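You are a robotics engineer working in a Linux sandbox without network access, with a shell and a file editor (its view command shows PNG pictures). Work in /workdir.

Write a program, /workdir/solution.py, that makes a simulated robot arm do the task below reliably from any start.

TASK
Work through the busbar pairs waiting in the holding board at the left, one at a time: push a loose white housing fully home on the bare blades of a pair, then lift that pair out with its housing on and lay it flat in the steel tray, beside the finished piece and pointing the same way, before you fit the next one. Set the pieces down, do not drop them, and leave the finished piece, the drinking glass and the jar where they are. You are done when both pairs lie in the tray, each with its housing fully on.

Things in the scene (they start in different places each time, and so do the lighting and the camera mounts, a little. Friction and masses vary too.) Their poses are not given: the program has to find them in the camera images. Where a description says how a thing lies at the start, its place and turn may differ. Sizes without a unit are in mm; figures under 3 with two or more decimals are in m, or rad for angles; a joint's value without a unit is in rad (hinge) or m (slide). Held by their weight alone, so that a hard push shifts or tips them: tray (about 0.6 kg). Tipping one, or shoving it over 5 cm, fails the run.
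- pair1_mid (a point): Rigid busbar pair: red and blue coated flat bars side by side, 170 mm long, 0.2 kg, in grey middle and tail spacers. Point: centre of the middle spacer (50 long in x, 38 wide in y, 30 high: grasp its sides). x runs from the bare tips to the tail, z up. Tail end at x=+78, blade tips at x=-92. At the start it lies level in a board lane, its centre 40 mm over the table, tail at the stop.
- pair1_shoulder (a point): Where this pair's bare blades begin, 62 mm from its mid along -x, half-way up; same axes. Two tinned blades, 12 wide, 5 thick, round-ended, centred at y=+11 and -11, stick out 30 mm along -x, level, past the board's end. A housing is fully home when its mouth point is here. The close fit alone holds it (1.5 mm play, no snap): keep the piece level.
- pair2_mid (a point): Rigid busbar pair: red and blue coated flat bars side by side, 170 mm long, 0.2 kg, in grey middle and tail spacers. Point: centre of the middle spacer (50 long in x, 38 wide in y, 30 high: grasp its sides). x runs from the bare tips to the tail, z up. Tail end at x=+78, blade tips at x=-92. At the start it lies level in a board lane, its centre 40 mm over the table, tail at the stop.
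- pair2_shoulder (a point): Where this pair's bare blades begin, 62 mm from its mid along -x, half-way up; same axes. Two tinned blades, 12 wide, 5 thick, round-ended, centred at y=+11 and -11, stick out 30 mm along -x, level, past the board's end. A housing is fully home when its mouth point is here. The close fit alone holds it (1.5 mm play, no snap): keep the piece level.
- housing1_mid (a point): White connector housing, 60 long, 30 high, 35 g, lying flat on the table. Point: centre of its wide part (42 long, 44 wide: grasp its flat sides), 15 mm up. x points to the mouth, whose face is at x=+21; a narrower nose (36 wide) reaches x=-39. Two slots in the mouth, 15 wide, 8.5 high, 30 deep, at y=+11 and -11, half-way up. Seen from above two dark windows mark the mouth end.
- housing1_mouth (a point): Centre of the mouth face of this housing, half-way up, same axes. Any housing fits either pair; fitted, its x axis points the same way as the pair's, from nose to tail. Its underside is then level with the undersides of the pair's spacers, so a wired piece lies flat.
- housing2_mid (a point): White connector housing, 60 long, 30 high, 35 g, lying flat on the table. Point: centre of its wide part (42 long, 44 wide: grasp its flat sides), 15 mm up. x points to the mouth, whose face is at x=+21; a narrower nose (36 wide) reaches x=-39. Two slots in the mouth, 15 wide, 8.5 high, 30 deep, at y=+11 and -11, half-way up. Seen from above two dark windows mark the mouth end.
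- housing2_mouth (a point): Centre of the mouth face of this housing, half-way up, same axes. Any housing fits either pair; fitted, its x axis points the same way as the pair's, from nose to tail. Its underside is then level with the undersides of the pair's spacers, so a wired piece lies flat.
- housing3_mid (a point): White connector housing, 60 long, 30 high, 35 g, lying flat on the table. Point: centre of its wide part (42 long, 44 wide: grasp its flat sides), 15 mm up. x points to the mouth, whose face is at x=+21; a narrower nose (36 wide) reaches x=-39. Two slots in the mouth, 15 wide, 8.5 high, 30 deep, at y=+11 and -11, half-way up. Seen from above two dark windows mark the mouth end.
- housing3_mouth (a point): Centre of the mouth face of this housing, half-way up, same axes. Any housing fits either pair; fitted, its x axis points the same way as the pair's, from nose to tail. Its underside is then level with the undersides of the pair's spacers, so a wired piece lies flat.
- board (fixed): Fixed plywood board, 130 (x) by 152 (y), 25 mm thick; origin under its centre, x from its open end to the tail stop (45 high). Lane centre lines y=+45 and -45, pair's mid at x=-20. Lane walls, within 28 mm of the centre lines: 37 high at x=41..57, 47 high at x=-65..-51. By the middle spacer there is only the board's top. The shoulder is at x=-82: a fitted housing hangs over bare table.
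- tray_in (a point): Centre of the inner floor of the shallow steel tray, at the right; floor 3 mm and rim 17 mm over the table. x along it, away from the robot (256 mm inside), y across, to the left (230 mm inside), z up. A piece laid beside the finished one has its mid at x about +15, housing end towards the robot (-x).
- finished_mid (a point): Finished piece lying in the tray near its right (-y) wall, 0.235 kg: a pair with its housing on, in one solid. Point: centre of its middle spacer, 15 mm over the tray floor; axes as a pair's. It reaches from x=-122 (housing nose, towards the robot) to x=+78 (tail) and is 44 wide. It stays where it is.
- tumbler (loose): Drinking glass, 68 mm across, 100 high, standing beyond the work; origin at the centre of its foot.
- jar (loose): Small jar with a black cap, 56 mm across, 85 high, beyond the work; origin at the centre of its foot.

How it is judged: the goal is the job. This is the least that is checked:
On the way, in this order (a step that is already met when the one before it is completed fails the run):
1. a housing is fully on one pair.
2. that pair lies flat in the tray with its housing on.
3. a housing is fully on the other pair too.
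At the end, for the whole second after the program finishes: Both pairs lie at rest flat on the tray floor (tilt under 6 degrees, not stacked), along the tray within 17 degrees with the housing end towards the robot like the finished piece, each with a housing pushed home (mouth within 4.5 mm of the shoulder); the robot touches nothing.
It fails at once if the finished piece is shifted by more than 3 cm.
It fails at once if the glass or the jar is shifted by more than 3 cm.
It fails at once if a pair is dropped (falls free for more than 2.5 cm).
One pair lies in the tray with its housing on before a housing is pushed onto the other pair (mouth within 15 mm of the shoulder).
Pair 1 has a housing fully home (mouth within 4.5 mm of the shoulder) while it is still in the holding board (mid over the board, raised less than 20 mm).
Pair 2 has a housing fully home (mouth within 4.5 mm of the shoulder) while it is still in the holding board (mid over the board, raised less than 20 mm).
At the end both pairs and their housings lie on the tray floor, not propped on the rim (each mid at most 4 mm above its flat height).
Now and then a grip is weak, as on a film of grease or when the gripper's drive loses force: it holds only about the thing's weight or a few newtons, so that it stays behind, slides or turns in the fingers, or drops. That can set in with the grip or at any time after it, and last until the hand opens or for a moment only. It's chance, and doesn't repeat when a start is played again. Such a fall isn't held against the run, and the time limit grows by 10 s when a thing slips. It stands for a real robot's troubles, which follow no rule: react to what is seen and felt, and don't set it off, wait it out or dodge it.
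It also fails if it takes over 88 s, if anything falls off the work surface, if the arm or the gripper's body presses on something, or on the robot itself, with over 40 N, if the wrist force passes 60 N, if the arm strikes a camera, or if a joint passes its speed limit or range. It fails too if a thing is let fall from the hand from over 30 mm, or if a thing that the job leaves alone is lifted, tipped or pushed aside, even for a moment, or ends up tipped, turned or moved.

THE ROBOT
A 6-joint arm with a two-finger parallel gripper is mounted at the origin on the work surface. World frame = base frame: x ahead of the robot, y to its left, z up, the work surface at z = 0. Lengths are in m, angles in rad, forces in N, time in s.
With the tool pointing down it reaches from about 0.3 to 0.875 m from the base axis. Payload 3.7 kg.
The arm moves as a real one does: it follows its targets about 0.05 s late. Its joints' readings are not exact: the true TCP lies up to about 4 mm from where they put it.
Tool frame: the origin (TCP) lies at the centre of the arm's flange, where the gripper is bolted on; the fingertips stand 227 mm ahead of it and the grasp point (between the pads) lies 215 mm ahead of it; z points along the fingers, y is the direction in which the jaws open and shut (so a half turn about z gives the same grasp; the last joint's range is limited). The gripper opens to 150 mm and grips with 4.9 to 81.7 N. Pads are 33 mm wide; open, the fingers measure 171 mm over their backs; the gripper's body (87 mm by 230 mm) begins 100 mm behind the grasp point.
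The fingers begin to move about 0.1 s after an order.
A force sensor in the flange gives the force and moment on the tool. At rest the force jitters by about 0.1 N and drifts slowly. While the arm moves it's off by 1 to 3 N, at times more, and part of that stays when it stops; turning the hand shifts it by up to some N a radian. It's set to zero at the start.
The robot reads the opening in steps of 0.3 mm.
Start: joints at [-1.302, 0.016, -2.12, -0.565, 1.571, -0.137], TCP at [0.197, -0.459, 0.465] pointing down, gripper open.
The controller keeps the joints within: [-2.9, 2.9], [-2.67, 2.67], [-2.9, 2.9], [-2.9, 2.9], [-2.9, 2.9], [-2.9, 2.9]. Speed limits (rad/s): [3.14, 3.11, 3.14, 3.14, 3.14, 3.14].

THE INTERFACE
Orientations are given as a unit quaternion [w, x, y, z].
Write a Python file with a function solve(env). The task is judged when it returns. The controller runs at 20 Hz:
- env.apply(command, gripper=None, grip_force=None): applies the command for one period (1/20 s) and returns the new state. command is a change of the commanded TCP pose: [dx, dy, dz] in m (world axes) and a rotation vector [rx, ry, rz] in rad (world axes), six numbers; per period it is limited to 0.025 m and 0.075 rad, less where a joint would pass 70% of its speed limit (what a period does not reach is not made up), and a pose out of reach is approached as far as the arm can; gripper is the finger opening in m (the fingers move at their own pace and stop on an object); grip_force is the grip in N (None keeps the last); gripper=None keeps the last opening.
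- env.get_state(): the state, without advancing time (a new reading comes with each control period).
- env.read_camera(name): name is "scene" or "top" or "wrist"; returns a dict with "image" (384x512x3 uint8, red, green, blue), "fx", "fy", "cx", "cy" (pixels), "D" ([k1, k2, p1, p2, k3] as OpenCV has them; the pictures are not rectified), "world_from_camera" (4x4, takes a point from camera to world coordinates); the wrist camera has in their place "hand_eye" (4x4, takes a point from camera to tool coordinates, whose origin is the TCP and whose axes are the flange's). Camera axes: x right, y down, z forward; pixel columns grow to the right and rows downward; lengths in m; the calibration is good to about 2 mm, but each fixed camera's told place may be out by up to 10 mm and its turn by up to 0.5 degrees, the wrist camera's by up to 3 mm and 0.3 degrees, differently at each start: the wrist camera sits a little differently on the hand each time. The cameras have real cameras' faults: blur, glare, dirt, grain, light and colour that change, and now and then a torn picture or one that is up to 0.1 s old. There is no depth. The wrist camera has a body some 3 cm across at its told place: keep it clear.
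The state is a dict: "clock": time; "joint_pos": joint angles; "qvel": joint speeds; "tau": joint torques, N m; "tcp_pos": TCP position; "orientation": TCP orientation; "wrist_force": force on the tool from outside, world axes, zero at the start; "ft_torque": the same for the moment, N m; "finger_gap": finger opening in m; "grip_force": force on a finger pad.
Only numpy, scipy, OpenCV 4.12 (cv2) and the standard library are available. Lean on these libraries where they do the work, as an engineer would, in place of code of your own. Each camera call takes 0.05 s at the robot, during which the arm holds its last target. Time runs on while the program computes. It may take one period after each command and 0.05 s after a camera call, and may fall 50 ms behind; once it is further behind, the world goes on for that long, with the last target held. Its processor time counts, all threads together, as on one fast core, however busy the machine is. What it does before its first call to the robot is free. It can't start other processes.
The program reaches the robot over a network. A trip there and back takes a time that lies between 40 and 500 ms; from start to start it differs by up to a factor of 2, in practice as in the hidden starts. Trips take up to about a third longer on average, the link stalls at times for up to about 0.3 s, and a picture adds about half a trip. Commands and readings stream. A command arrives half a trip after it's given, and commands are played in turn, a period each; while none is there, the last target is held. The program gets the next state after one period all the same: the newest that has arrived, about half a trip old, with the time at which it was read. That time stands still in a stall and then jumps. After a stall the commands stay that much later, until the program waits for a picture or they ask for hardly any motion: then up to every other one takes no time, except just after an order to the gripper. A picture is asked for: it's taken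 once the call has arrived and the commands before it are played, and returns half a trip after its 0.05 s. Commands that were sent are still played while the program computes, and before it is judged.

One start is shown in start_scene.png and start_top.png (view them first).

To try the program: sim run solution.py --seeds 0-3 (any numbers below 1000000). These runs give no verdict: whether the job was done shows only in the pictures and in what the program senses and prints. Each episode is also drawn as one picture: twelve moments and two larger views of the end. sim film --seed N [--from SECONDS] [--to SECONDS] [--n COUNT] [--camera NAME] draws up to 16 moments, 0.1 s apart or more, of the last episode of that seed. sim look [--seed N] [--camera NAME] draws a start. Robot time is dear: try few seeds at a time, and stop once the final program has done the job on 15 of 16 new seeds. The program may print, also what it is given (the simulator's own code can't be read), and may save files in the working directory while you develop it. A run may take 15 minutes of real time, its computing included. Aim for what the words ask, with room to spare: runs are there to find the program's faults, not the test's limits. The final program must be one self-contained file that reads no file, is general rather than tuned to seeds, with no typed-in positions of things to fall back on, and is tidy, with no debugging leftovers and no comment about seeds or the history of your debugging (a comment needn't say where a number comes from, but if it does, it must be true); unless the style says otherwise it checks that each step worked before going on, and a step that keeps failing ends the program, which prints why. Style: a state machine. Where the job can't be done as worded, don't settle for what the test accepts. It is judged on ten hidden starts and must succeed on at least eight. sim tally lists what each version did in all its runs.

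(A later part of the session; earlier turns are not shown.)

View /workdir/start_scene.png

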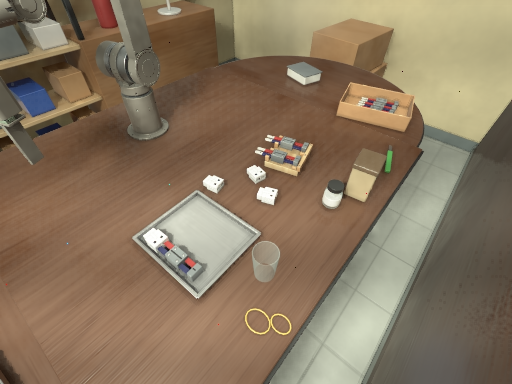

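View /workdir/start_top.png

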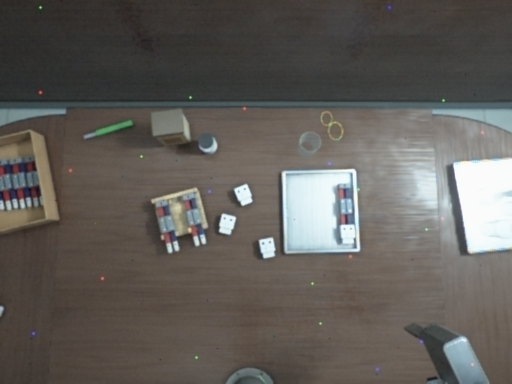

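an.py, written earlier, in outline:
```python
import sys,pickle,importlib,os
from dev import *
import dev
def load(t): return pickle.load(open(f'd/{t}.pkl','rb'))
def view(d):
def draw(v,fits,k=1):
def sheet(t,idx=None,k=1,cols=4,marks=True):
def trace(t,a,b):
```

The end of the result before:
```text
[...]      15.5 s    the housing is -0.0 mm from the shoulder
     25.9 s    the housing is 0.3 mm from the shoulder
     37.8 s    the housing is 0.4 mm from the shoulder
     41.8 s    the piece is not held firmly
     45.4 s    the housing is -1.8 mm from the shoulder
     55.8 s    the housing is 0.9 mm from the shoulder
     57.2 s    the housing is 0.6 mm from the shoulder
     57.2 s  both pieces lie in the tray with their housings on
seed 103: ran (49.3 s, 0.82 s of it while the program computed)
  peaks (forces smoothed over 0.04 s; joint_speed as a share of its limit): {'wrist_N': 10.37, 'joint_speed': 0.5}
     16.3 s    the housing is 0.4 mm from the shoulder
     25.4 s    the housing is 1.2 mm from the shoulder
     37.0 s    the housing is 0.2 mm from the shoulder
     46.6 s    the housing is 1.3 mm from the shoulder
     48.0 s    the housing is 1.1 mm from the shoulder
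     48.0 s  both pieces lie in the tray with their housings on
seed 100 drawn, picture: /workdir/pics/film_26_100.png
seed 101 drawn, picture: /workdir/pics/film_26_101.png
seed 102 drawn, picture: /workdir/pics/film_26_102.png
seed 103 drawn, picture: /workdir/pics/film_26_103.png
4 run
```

```bash
cd /workdir; python3 -c "
from an import *
for f in ['3e327','b0bb7','b7f20','c5049','d7ea9','38ad2','2ed67','86f6d','8940a','79fa1']:
    L=load(f)
    for x in L['fits']:
        if x[1]=='PAIR' and 2.1*DEG<tilt_of(x[3])<6*DEG and x[4]>.85:
            c=L['views'][x[0]]['clock'];print(f,[y[1] for y in L['say'] if y[0]<c-.01][-1],fmt(x[3]),round(x[4],2))
"; sim film --seed 102 --from 39.5 --to 47 --n 16 --camera wrist
```

```text
3e327 final_check (562.8 -212.1 21.0 | -0.50 1.44 -2.22) 0.99
b7f20 check_piece (516.0 -230.8 16.4 | 0.20 0.79 -2.02) 0.97
b7f20 final_check (515.1 -156.3 17.2 | 0.00 -0.34 -2.64) 0.99
c5049 final_check (641.2 -188.1 24.0 | 6.95 3.77 -2.01) 0.97
d7ea9 final_check (567.1 -203.8 20.0 | -0.80 1.74 -2.97) 0.99
2ed67 check_piece (577.8 193.4 39.7 | -7.22 -1.69 -1.44) 0.99
2ed67 final_check (635.2 -230.5 19.4 | -3.39 2.12 -2.21) 0.99
86f6d check_piece (609.1 -339.1 18.1 | -4.91 0.89 -2.16) 1.0
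86f6d find_piece (694.1 -346.5 24.0 | -4.79 -1.27 3.34) 1.0
86f6d find_piece (607.5 -408.2 13.6 | -5.37 3.78 -0.11) 0.99
86f6d find_piece (607.7 -339.0 15.4 | -4.84 2.29 -2.04) 1.0
86f6d find_piece (609.8 -406.2 21.3 | -5.16 0.22 2.22) 0.97
86f6d find_piece (694.4 -345.9 25.1 | -4.75 -0.89 2.84) 1.0
86f6d find_piece (607.6 -408.1 13.6 | -5.36 3.77 -0.16) 0.99
86f6d find_piece (607.8 -338.8 15.5 | -4.87 2.04 -1.94) 1.0
86f6d find_piece (610.1 -406.7 20.8 | -4.33 -1.42 2.29) 0.95
8940a final_check (632.0 -213.2 22.3 | 3.72 1.54 -2.37) 0.99
79fa1 find_piece (540.8 -13.4 18.6 | -7.90 2.64 -2.60) 0.97
79fa1 final_check (552.7 -270.8 21.2 | -0.29 1.42 -2.63) 0.99
picture: /workdir/pics/part_1_102.png
```

View /workdir/pics/part_1_102.png

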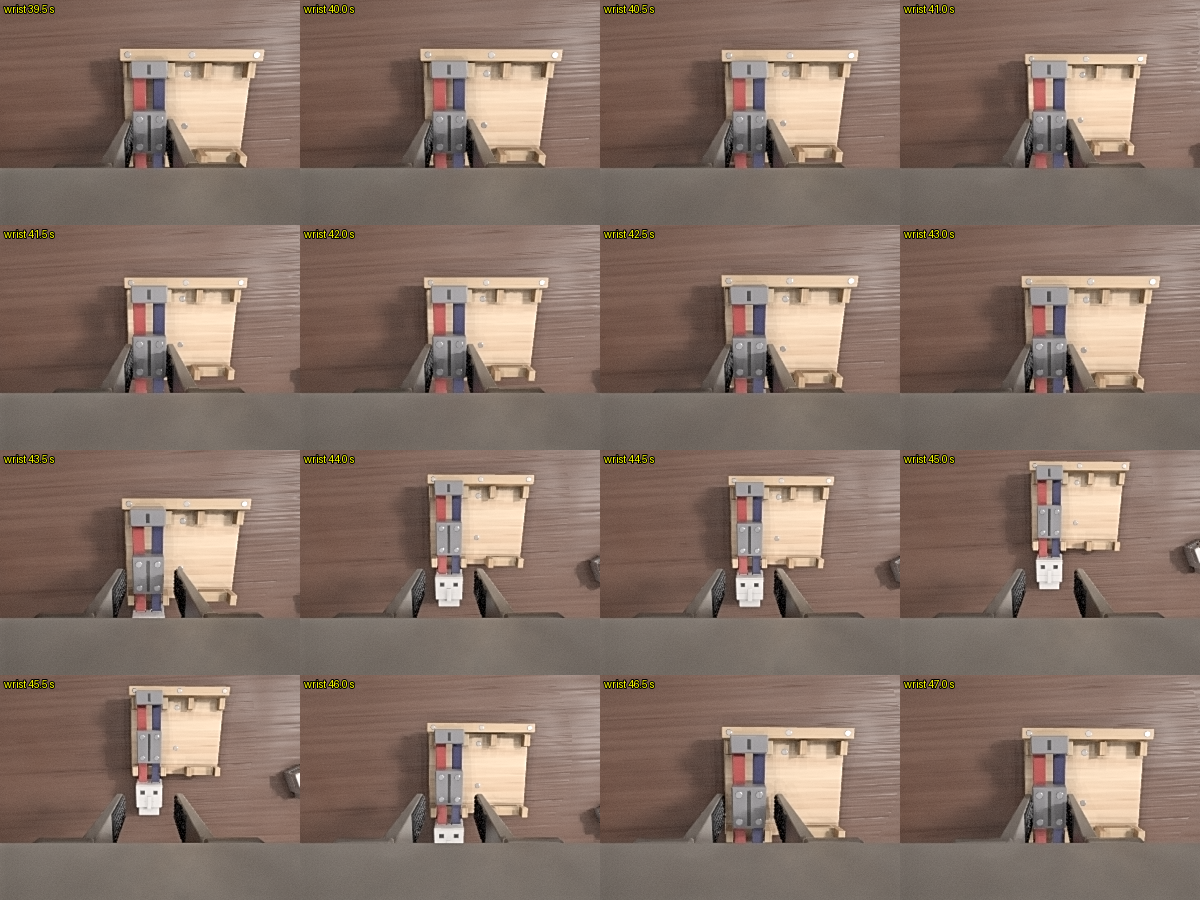

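```bash
cd /workdir; sim run solution.py --seeds 104-109 > r2.txt; grep -vE '^ +[0-9.]+ s  [a-z_]+$|printed' r2.txt
```

```text
seed 104: ran (49.36 s, 0.82 s of it while the program computed)
  peaks (forces smoothed over 0.04 s; joint_speed as a share of its limit): {'wrist_N': 10.55, 'joint_speed': 0.51}
     14.9 s    the housing is 0.0 mm from the shoulder
     24.6 s    the housing is 0.6 mm from the shoulder
     36.6 s    the housing is 0.3 mm from the shoulder
     46.6 s    the housing is 0.8 mm from the shoulder
     48.0 s    the housing is 0.6 mm from the shoulder
     48.0 s  both pieces lie in the tray with their housings on
seed 105: ran (52.5 s, 0.82 s of it while the program computed)
  peaks (forces smoothed over 0.04 s; joint_speed as a share of its limit): {'wrist_N': 10.8, 'joint_speed': 0.35}
     16.3 s    the housing is 0.3 mm from the shoulder
     26.9 s    the housing is 0.9 mm from the shoulder
     39.0 s    the housing is 0.2 mm from the shoulder
     49.7 s    the housing is 0.4 mm from the shoulder
     51.2 s    the housing is 0.7 mm from the shoulder
     51.2 s  both pieces lie in the tray with their housings on
seed 106: ran (54.07 s, 0.87 s of it while the program computed)
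  peaks (forces smoothed over 0.04 s; joint_speed as a share of its limit): {'wrist_N': 14.36, 'joint_speed': 0.33}
     12.9 s    the mouth butts against the blades
     17.8 s    the housing is -1.6 mm from the shoulder
     28.2 s    the housing is 0.8 mm from the shoulder
     39.8 s    the housing is -0.1 mm from the shoulder
     41.7 s    the grip is weak
     51.3 s    the housing is 0.6 mm from the shoulder
     52.7 s    the housing is 0.8 mm from the shoulder
     52.7 s  both pieces lie in the tray with their housings on
seed 107: ran (53.24 s, 0.82 s of it while the program computed)
  peaks (forces smoothed over 0.04 s; joint_speed as a share of its limit): {'wrist_N': 9.44, 'joint_speed': 0.41}
     16.6 s    the housing is -0.0 mm from the shoulder
     27.6 s    the housing is 0.2 mm from the shoulder
     39.6 s    the housing is -0.5 mm from the shoulder
     50.4 s    the housing is 0.6 mm from the shoulder
     51.9 s    the housing is 0.4 mm from the shoulder
     51.9 s  both pieces lie in the tray with their housings on
seed 108: ran (51.73 s, 0.82 s of it while the program computed)
  peaks (forces smoothed over 0.04 s; joint_speed as a share of its limit): {'wrist_N': 8.36, 'joint_speed': 0.39}
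     15.8 s    the housing is 0.1 mm from the shoulder
     26.5 s    the housing is 0.1 mm from the shoulder
     38.3 s    the housing is -0.0 mm from the shoulder
     49.0 s    the housing is 0.5 mm from the shoulder
     50.4 s    the housing is 0.0 mm from the shoulder
     50.4 s  both pieces lie in the tray with their housings on
seed 109: ran (53.19 s, 0.84 s of it while the program computed)
  peaks (forces smoothed over 0.04 s; joint_speed as a share of its limit): {'wrist_N': 11.28, 'joint_speed': 0.43}
     17.1 s    the housing is 0.2 mm from the shoulder
     27.6 s    the housing is 0.8 mm from the shoulder
     39.5 s    the housing is -0.0 mm from the shoulder
     50.4 s    the housing is 0.3 mm from the shoulder
     51.9 s    the housing is 0.8 mm from the shoulder
     51.9 s  both pieces lie in the tray with their housings on
seed 104 drawn, picture: /workdir/pics/film_32_104.png
seed 105 drawn, picture: /workdir/pics/film_32_105.png
seed 106 drawn, picture: /workdir/pics/film_32_106.png
seed 107 drawn, picture: /workdir/pics/film_32_107.png
seed 108 drawn, picture: /workdir/pics/film_32_108.png
seed 109 drawn, picture: /workdir/pics/film_32_109.png
6 run
```

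```bash
cd /workdir; grep -A22 'seed 106: ' r2.txt | tr -s ' \n' ' '; sim film --seed 106 --from 8.5 --to 19.5 --n 16 --camera wrist
```

```bash
cd /workdir; sim run solution.py --seeds 110-115 > r3.txt; grep -vE '^ +[0-9.]+ s  [a-z_]+$|printed' r3.txt
```

```text
seed 106: ran (54.07 s, 0.87 s of it while the program computed) peaks (forces smoothed over 0.04 s; joint_speed as a share of its limit): {'wrist_N': 14.36, 'joint_speed': 0.33} printed: 0.0 s survey 0.1 s measure_tray 2.6 s measure_board 4.8 s next_piece 4.8 s choose_housing 4.8 s sight_housing 6.7 s grip_housing 8.5 s bring_housing 10.3 s align_housing 11.1 s push_housing 12.9 s the mouth butts against the blades 12.9 s align_housing 13.5 s push_housing 16.6 s check_piece 17.8 s the housing is -1.6 mm from the shoulder 17.8 s grip_piece 19.9 s lift_piece 21.6 s carry_piece 24.7 s set_piece_down 27.0 s check_piece picture: /workdir/pics/part_2_106.png
```

```text
seed 110: ran (51.25 s, 0.8 s of it while the program computed)
  peaks (forces smoothed over 0.04 s; joint_speed as a share of its limit): {'wrist_N': 9.16, 'joint_speed': 0.39}
     15.3 s    the housing is 0.0 mm from the shoulder
     26.0 s    the housing is 0.8 mm from the shoulder
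     37.6 s    the housing is -0.2 mm from the shoulder
     48.5 s    the housing is 0.3 mm from the shoulder
     49.9 s    the housing is 0.5 mm from the shoulder
     49.9 s  both pieces lie in the tray with their housings on
seed 111: ran (50.76 s, 0.82 s of it while the program computed)
  peaks (forces smoothed over 0.04 s; joint_speed as a share of its limit): {'wrist_N': 10.99, 'joint_speed': 0.36}
     15.5 s    the housing is -0.1 mm from the shoulder
     25.5 s    the housing is 0.5 mm from the shoulder
     37.6 s    the housing is 0.2 mm from the shoulder
     48.0 s    the housing is 0.5 mm from the shoulder
     49.4 s    the housing is 0.6 mm from the shoulder
     49.4 s  both pieces lie in the tray with their housings on
seed 112: ran (54.11 s, 0.78 s of it while the program computed)
  peaks (forces smoothed over 0.04 s; joint_speed as a share of its limit): {'wrist_N': 12.43, 'joint_speed': 0.39}
     16.3 s    the housing is 0.1 mm from the shoulder
     18.1 s    the grip is weak
     27.9 s    the housing is 0.7 mm from the shoulder
     40.8 s    the housing is 0.1 mm from the shoulder
     51.4 s    the housing is 0.6 mm from the shoulder
     52.8 s    the housing is 0.7 mm from the shoulder
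     52.8 s  both pieces lie in the tray with their housings on
seed 113: ran (49.76 s, 0.79 s of it while the program computed)
  peaks (forces smoothed over 0.04 s; joint_speed as a share of its limit): {'wrist_N': 11.7, 'joint_speed': 0.42}
     15.2 s    the housing is 0.2 mm from the shoulder
     25.0 s    the housing is 1.0 mm from the shoulder
     37.3 s    the housing is 0.2 mm from the shoulder
     47.0 s    the housing is 0.7 mm from the shoulder
     48.4 s    the housing is 1.1 mm from the shoulder
     48.4 s  both pieces lie in the tray with their housings on
seed 114: ran (49.33 s, 0.79 s of it while the program computed)
  peaks (forces smoothed over 0.04 s; joint_speed as a share of its limit): {'wrist_N': 9.57, 'joint_speed': 0.32}
     15.0 s    the housing is -0.2 mm from the shoulder
     25.1 s    the housing is 0.5 mm from the shoulder
     36.5 s    the housing is -0.2 mm from the shoulder
     46.6 s    the housing is 0.5 mm from the shoulder
     48.0 s    the housing is 0.2 mm from the shoulder
     48.0 s  both pieces lie in the tray with their housings on
seed 115: ran (49.08 s, 0.85 s of it while the program computed)
  peaks (forces smoothed over 0.04 s; joint_speed as a share of its limit): {'wrist_N': 9.94, 'joint_speed': 0.38}
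     15.0 s    the housing is -0.3 mm from the shoulder
     25.1 s    the housing is 0.4 mm from the shoulder
     36.2 s    the housing is -0.1 mm from the shoulder
     46.3 s    the housing is 0.5 mm from the shoulder
     47.8 s    the housing is 0.4 mm from the shoulder
     47.8 s  both pieces lie in the tray with their housings on
seed 110 drawn, picture: /workdir/pics/film_38_110.png
seed 111 drawn, picture: /workdir/pics/film_38_111.png
seed 112 drawn, picture: /workdir/pics/film_38_112.png
seed 113 drawn, picture: /workdir/pics/film_38_113.png
seed 114 drawn, picture: /workdir/pics/film_38_114.png
seed 115 drawn, picture: /workdir/pics/film_38_115.png
6 run
```

```bash
cd /workdir; python3 -c "
import cv2,glob,numpy as np
I=[]
for s in range(100,116):
    a=cv2.imread(glob.glob(f'pics/film_*_{s}.png')[0])[675:]
    w=cv2.resize(a[:350,130:530],(320,280));t=cv2.resize(a[90:330,720:1060],(397,280));x=np.hstack([w,t]);cv2.putText(x,str(s),(5,270),0,.8,(0,255,255),2);I.append(x)
I+=[I[0]*0]*2
cv2.imwrite('m.png',np.vstack([np.hstack(I[i:i+3]) for i in range(0,18,3)]))"; sim tally; grep -niE 'seed|debug|pickle|open\(' solution.py; wc -l solution.py; python3 - <<'E'
import ast,re
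s=open('/workdir/solution.py').read();t=ast.parse(s)
n={x.name for x in ast.walk(t) if isinstance(x,(ast.FunctionDef,ast.ClassDef))}|{x.id for x in ast.walk(t) if isinstance(x,ast.Name)}
print([k for k in n if len(re.findall(r'\b'+k+r'\b',s))<2])
E
```

View /workdir/m.png

View /workdir/pics/part_2_106.png

```text
versions 1-3: 3 runs
version 4, dev.py: 4 runs, on seeds 2-5; peak wrist force 32 N, highest fall 1 mm, largest shift of a thing to be left alone 0 mm
version 5, dev.py: 6 runs, on seeds 6-11; peak wrist force 14 N, highest fall 1 mm, largest shift of a thing to be left alone 0 mm
version 6, fa.py: 1 runs, on seeds 7; peak wrist force 13 N, highest fall 1 mm, largest shift of a thing to be left alone 0 mm
version 7, fb.py: 1 runs, on seeds 8; peak wrist force 15 N, highest fall 1 mm, largest shift of a thing to be left alone 0 mm
version 8, fa.py: 1 runs, on seeds 7; peak wrist force 21 N, highest fall 26 mm, largest shift of a thing to be left alone 0 mm
version 9, fb.py: 1 runs, on seeds 8; peak wrist force 14 N, highest fall 30 mm, largest shift of a thing to be left alone 0 mm
version 10, fa.py: 1 runs, on seeds 9; peak wrist force 17 N, highest fall 24 mm, largest shift of a thing to be left alone 0 mm
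version 11, fb.py: 1 runs, on seeds 10; peak wrist force 60 N, highest fall 9 mm, largest shift of a thing to be left alone 0 mm
version 12, fc.py: 1 runs, on seeds 11; peak wrist force 16 N, highest fall 24 mm, largest shift of a thing to be left alone 0 mm
version 13, fb.py: 1 runs, on seeds 10; peak wrist force 12 N, highest fall 6 mm, largest shift of a thing to be left alone 0 mm
version 14, fc.py: 1 runs, on seeds 12; peak wrist force 23 N, highest fall 3 mm, largest shift of a thing to be left alone 0 mm
version 15, solution.py as it stands: 16 runs, on seeds 100-115; peak wrist force 14 N, highest fall 2 mm, largest shift of a thing to be left alone 0 mm
1073 solution.py
['bool', 'list', 'sorted', 'solve', 'enumerate']
```

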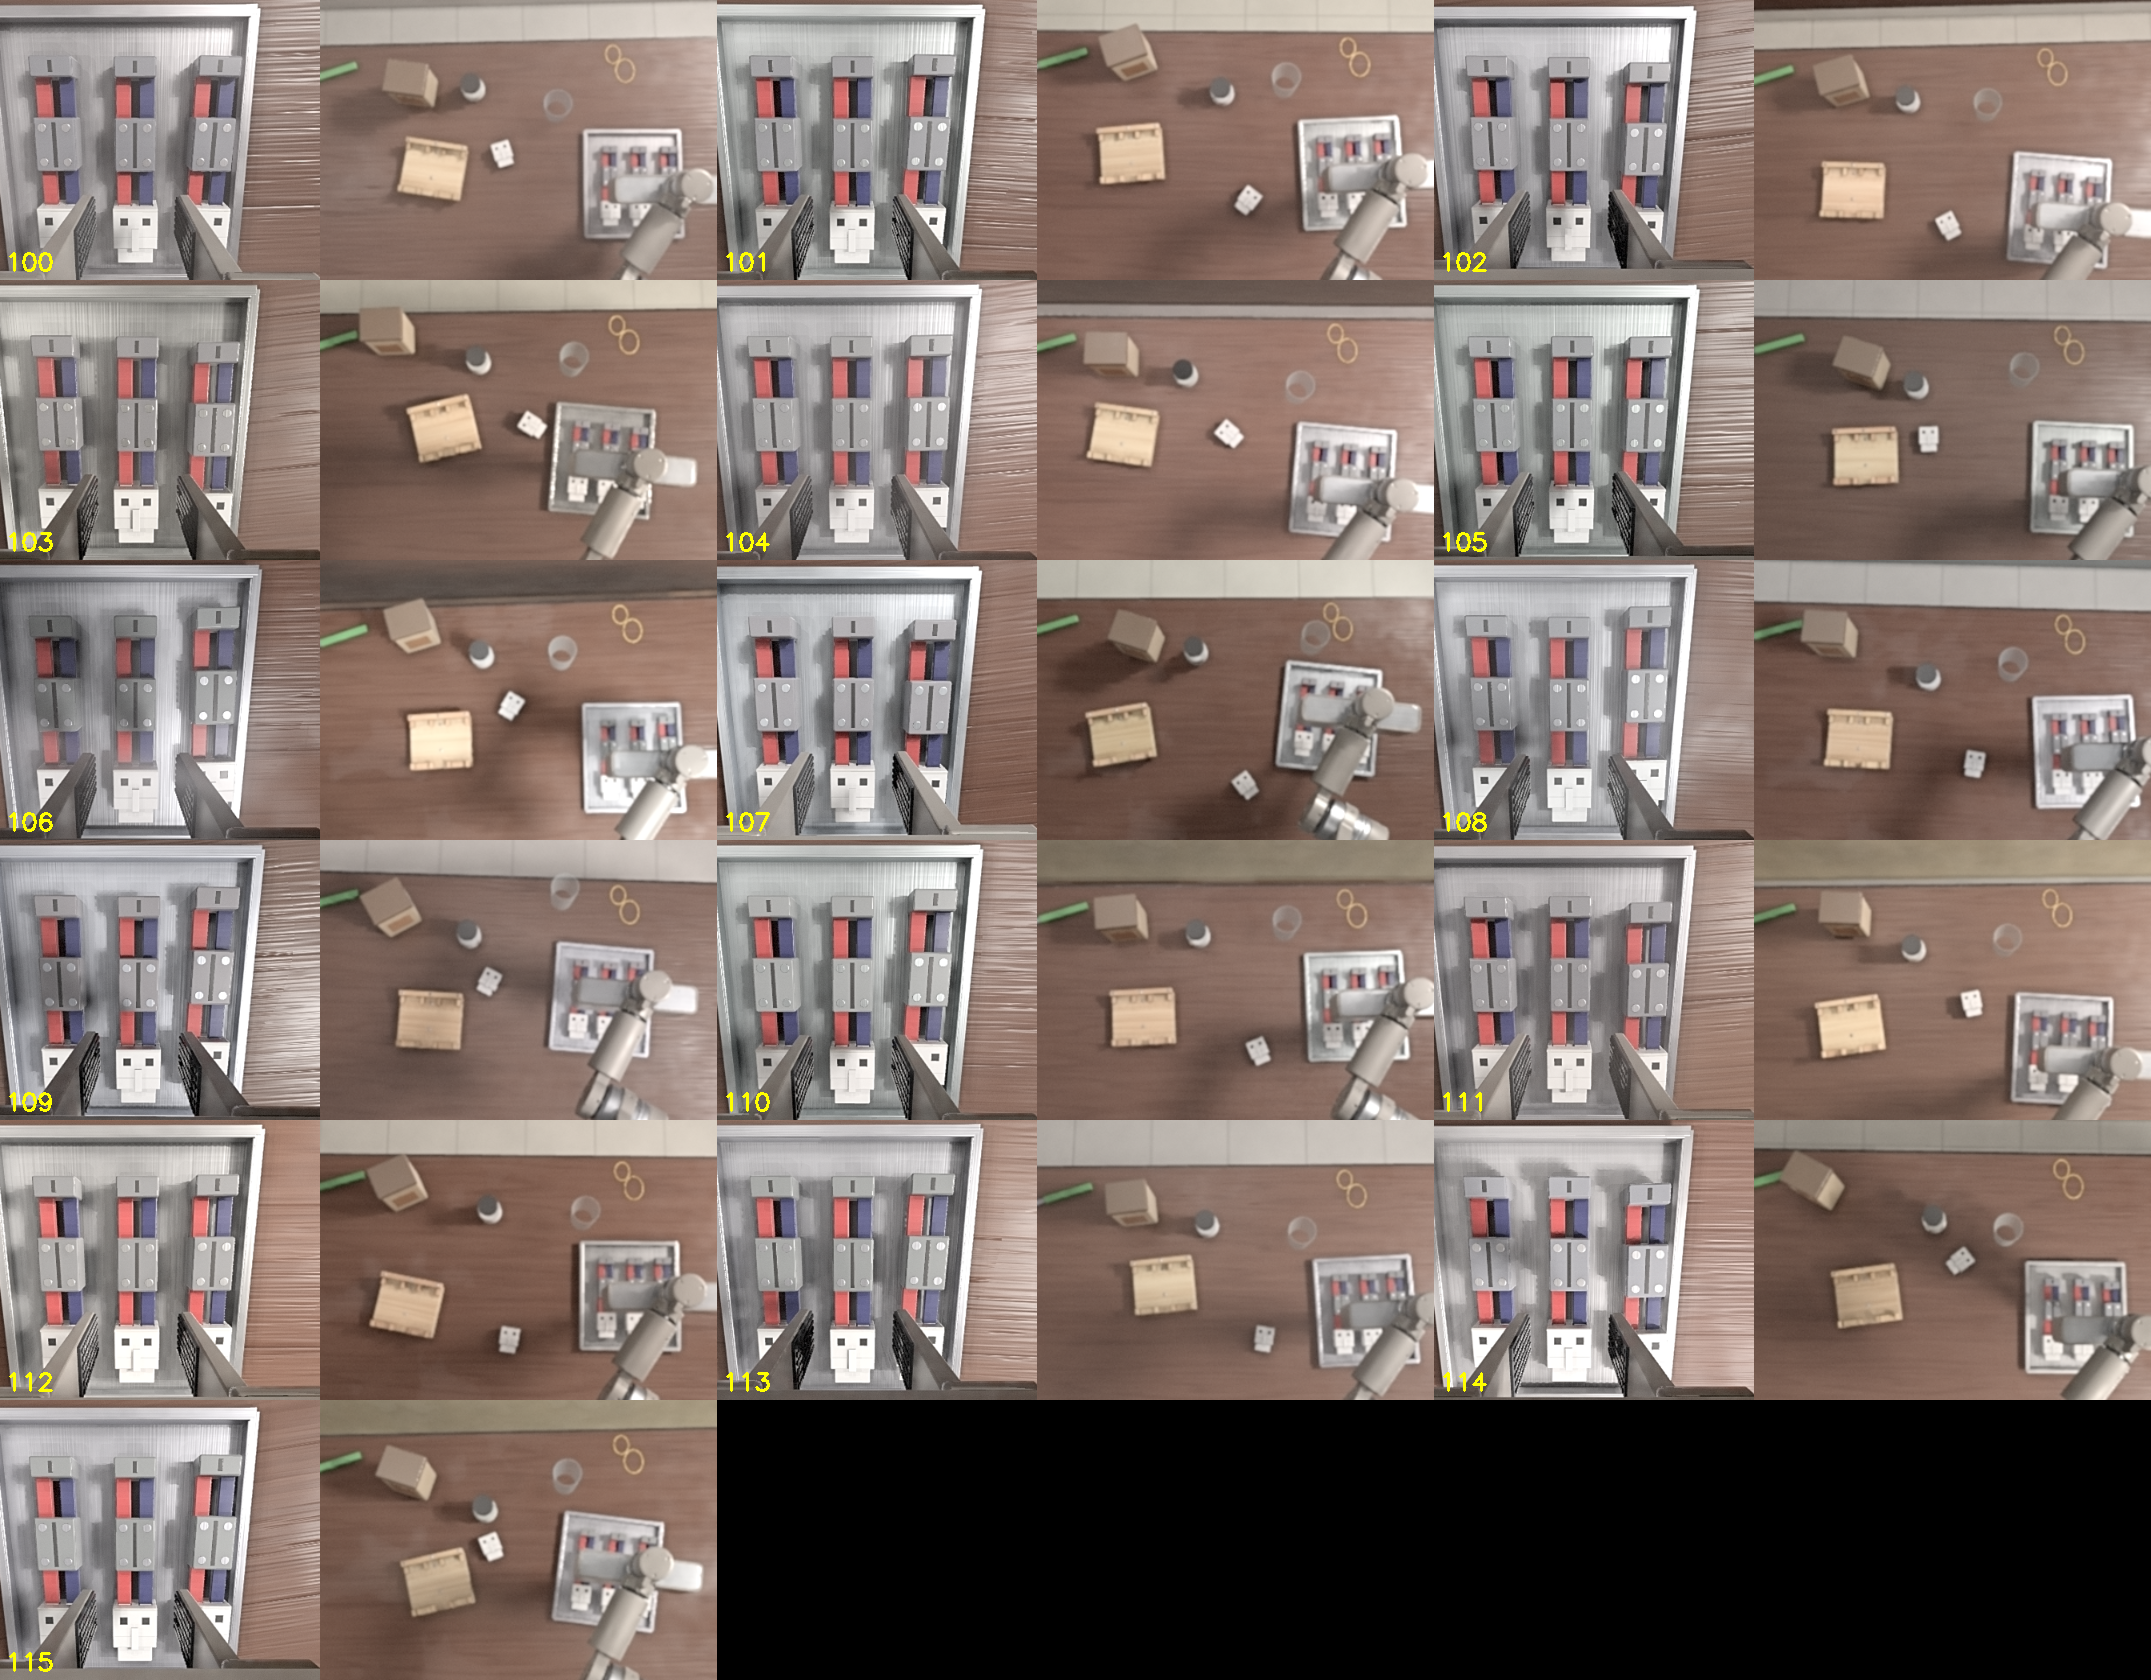

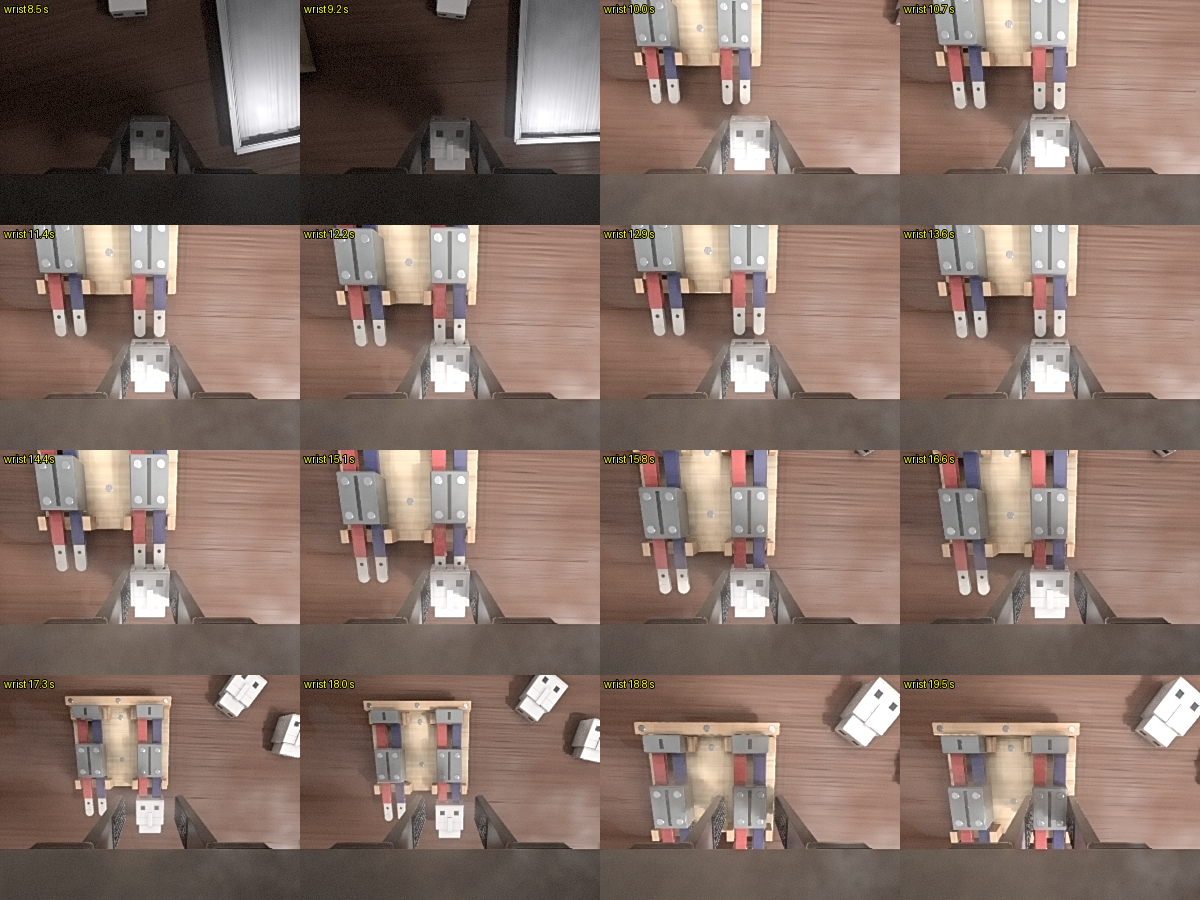

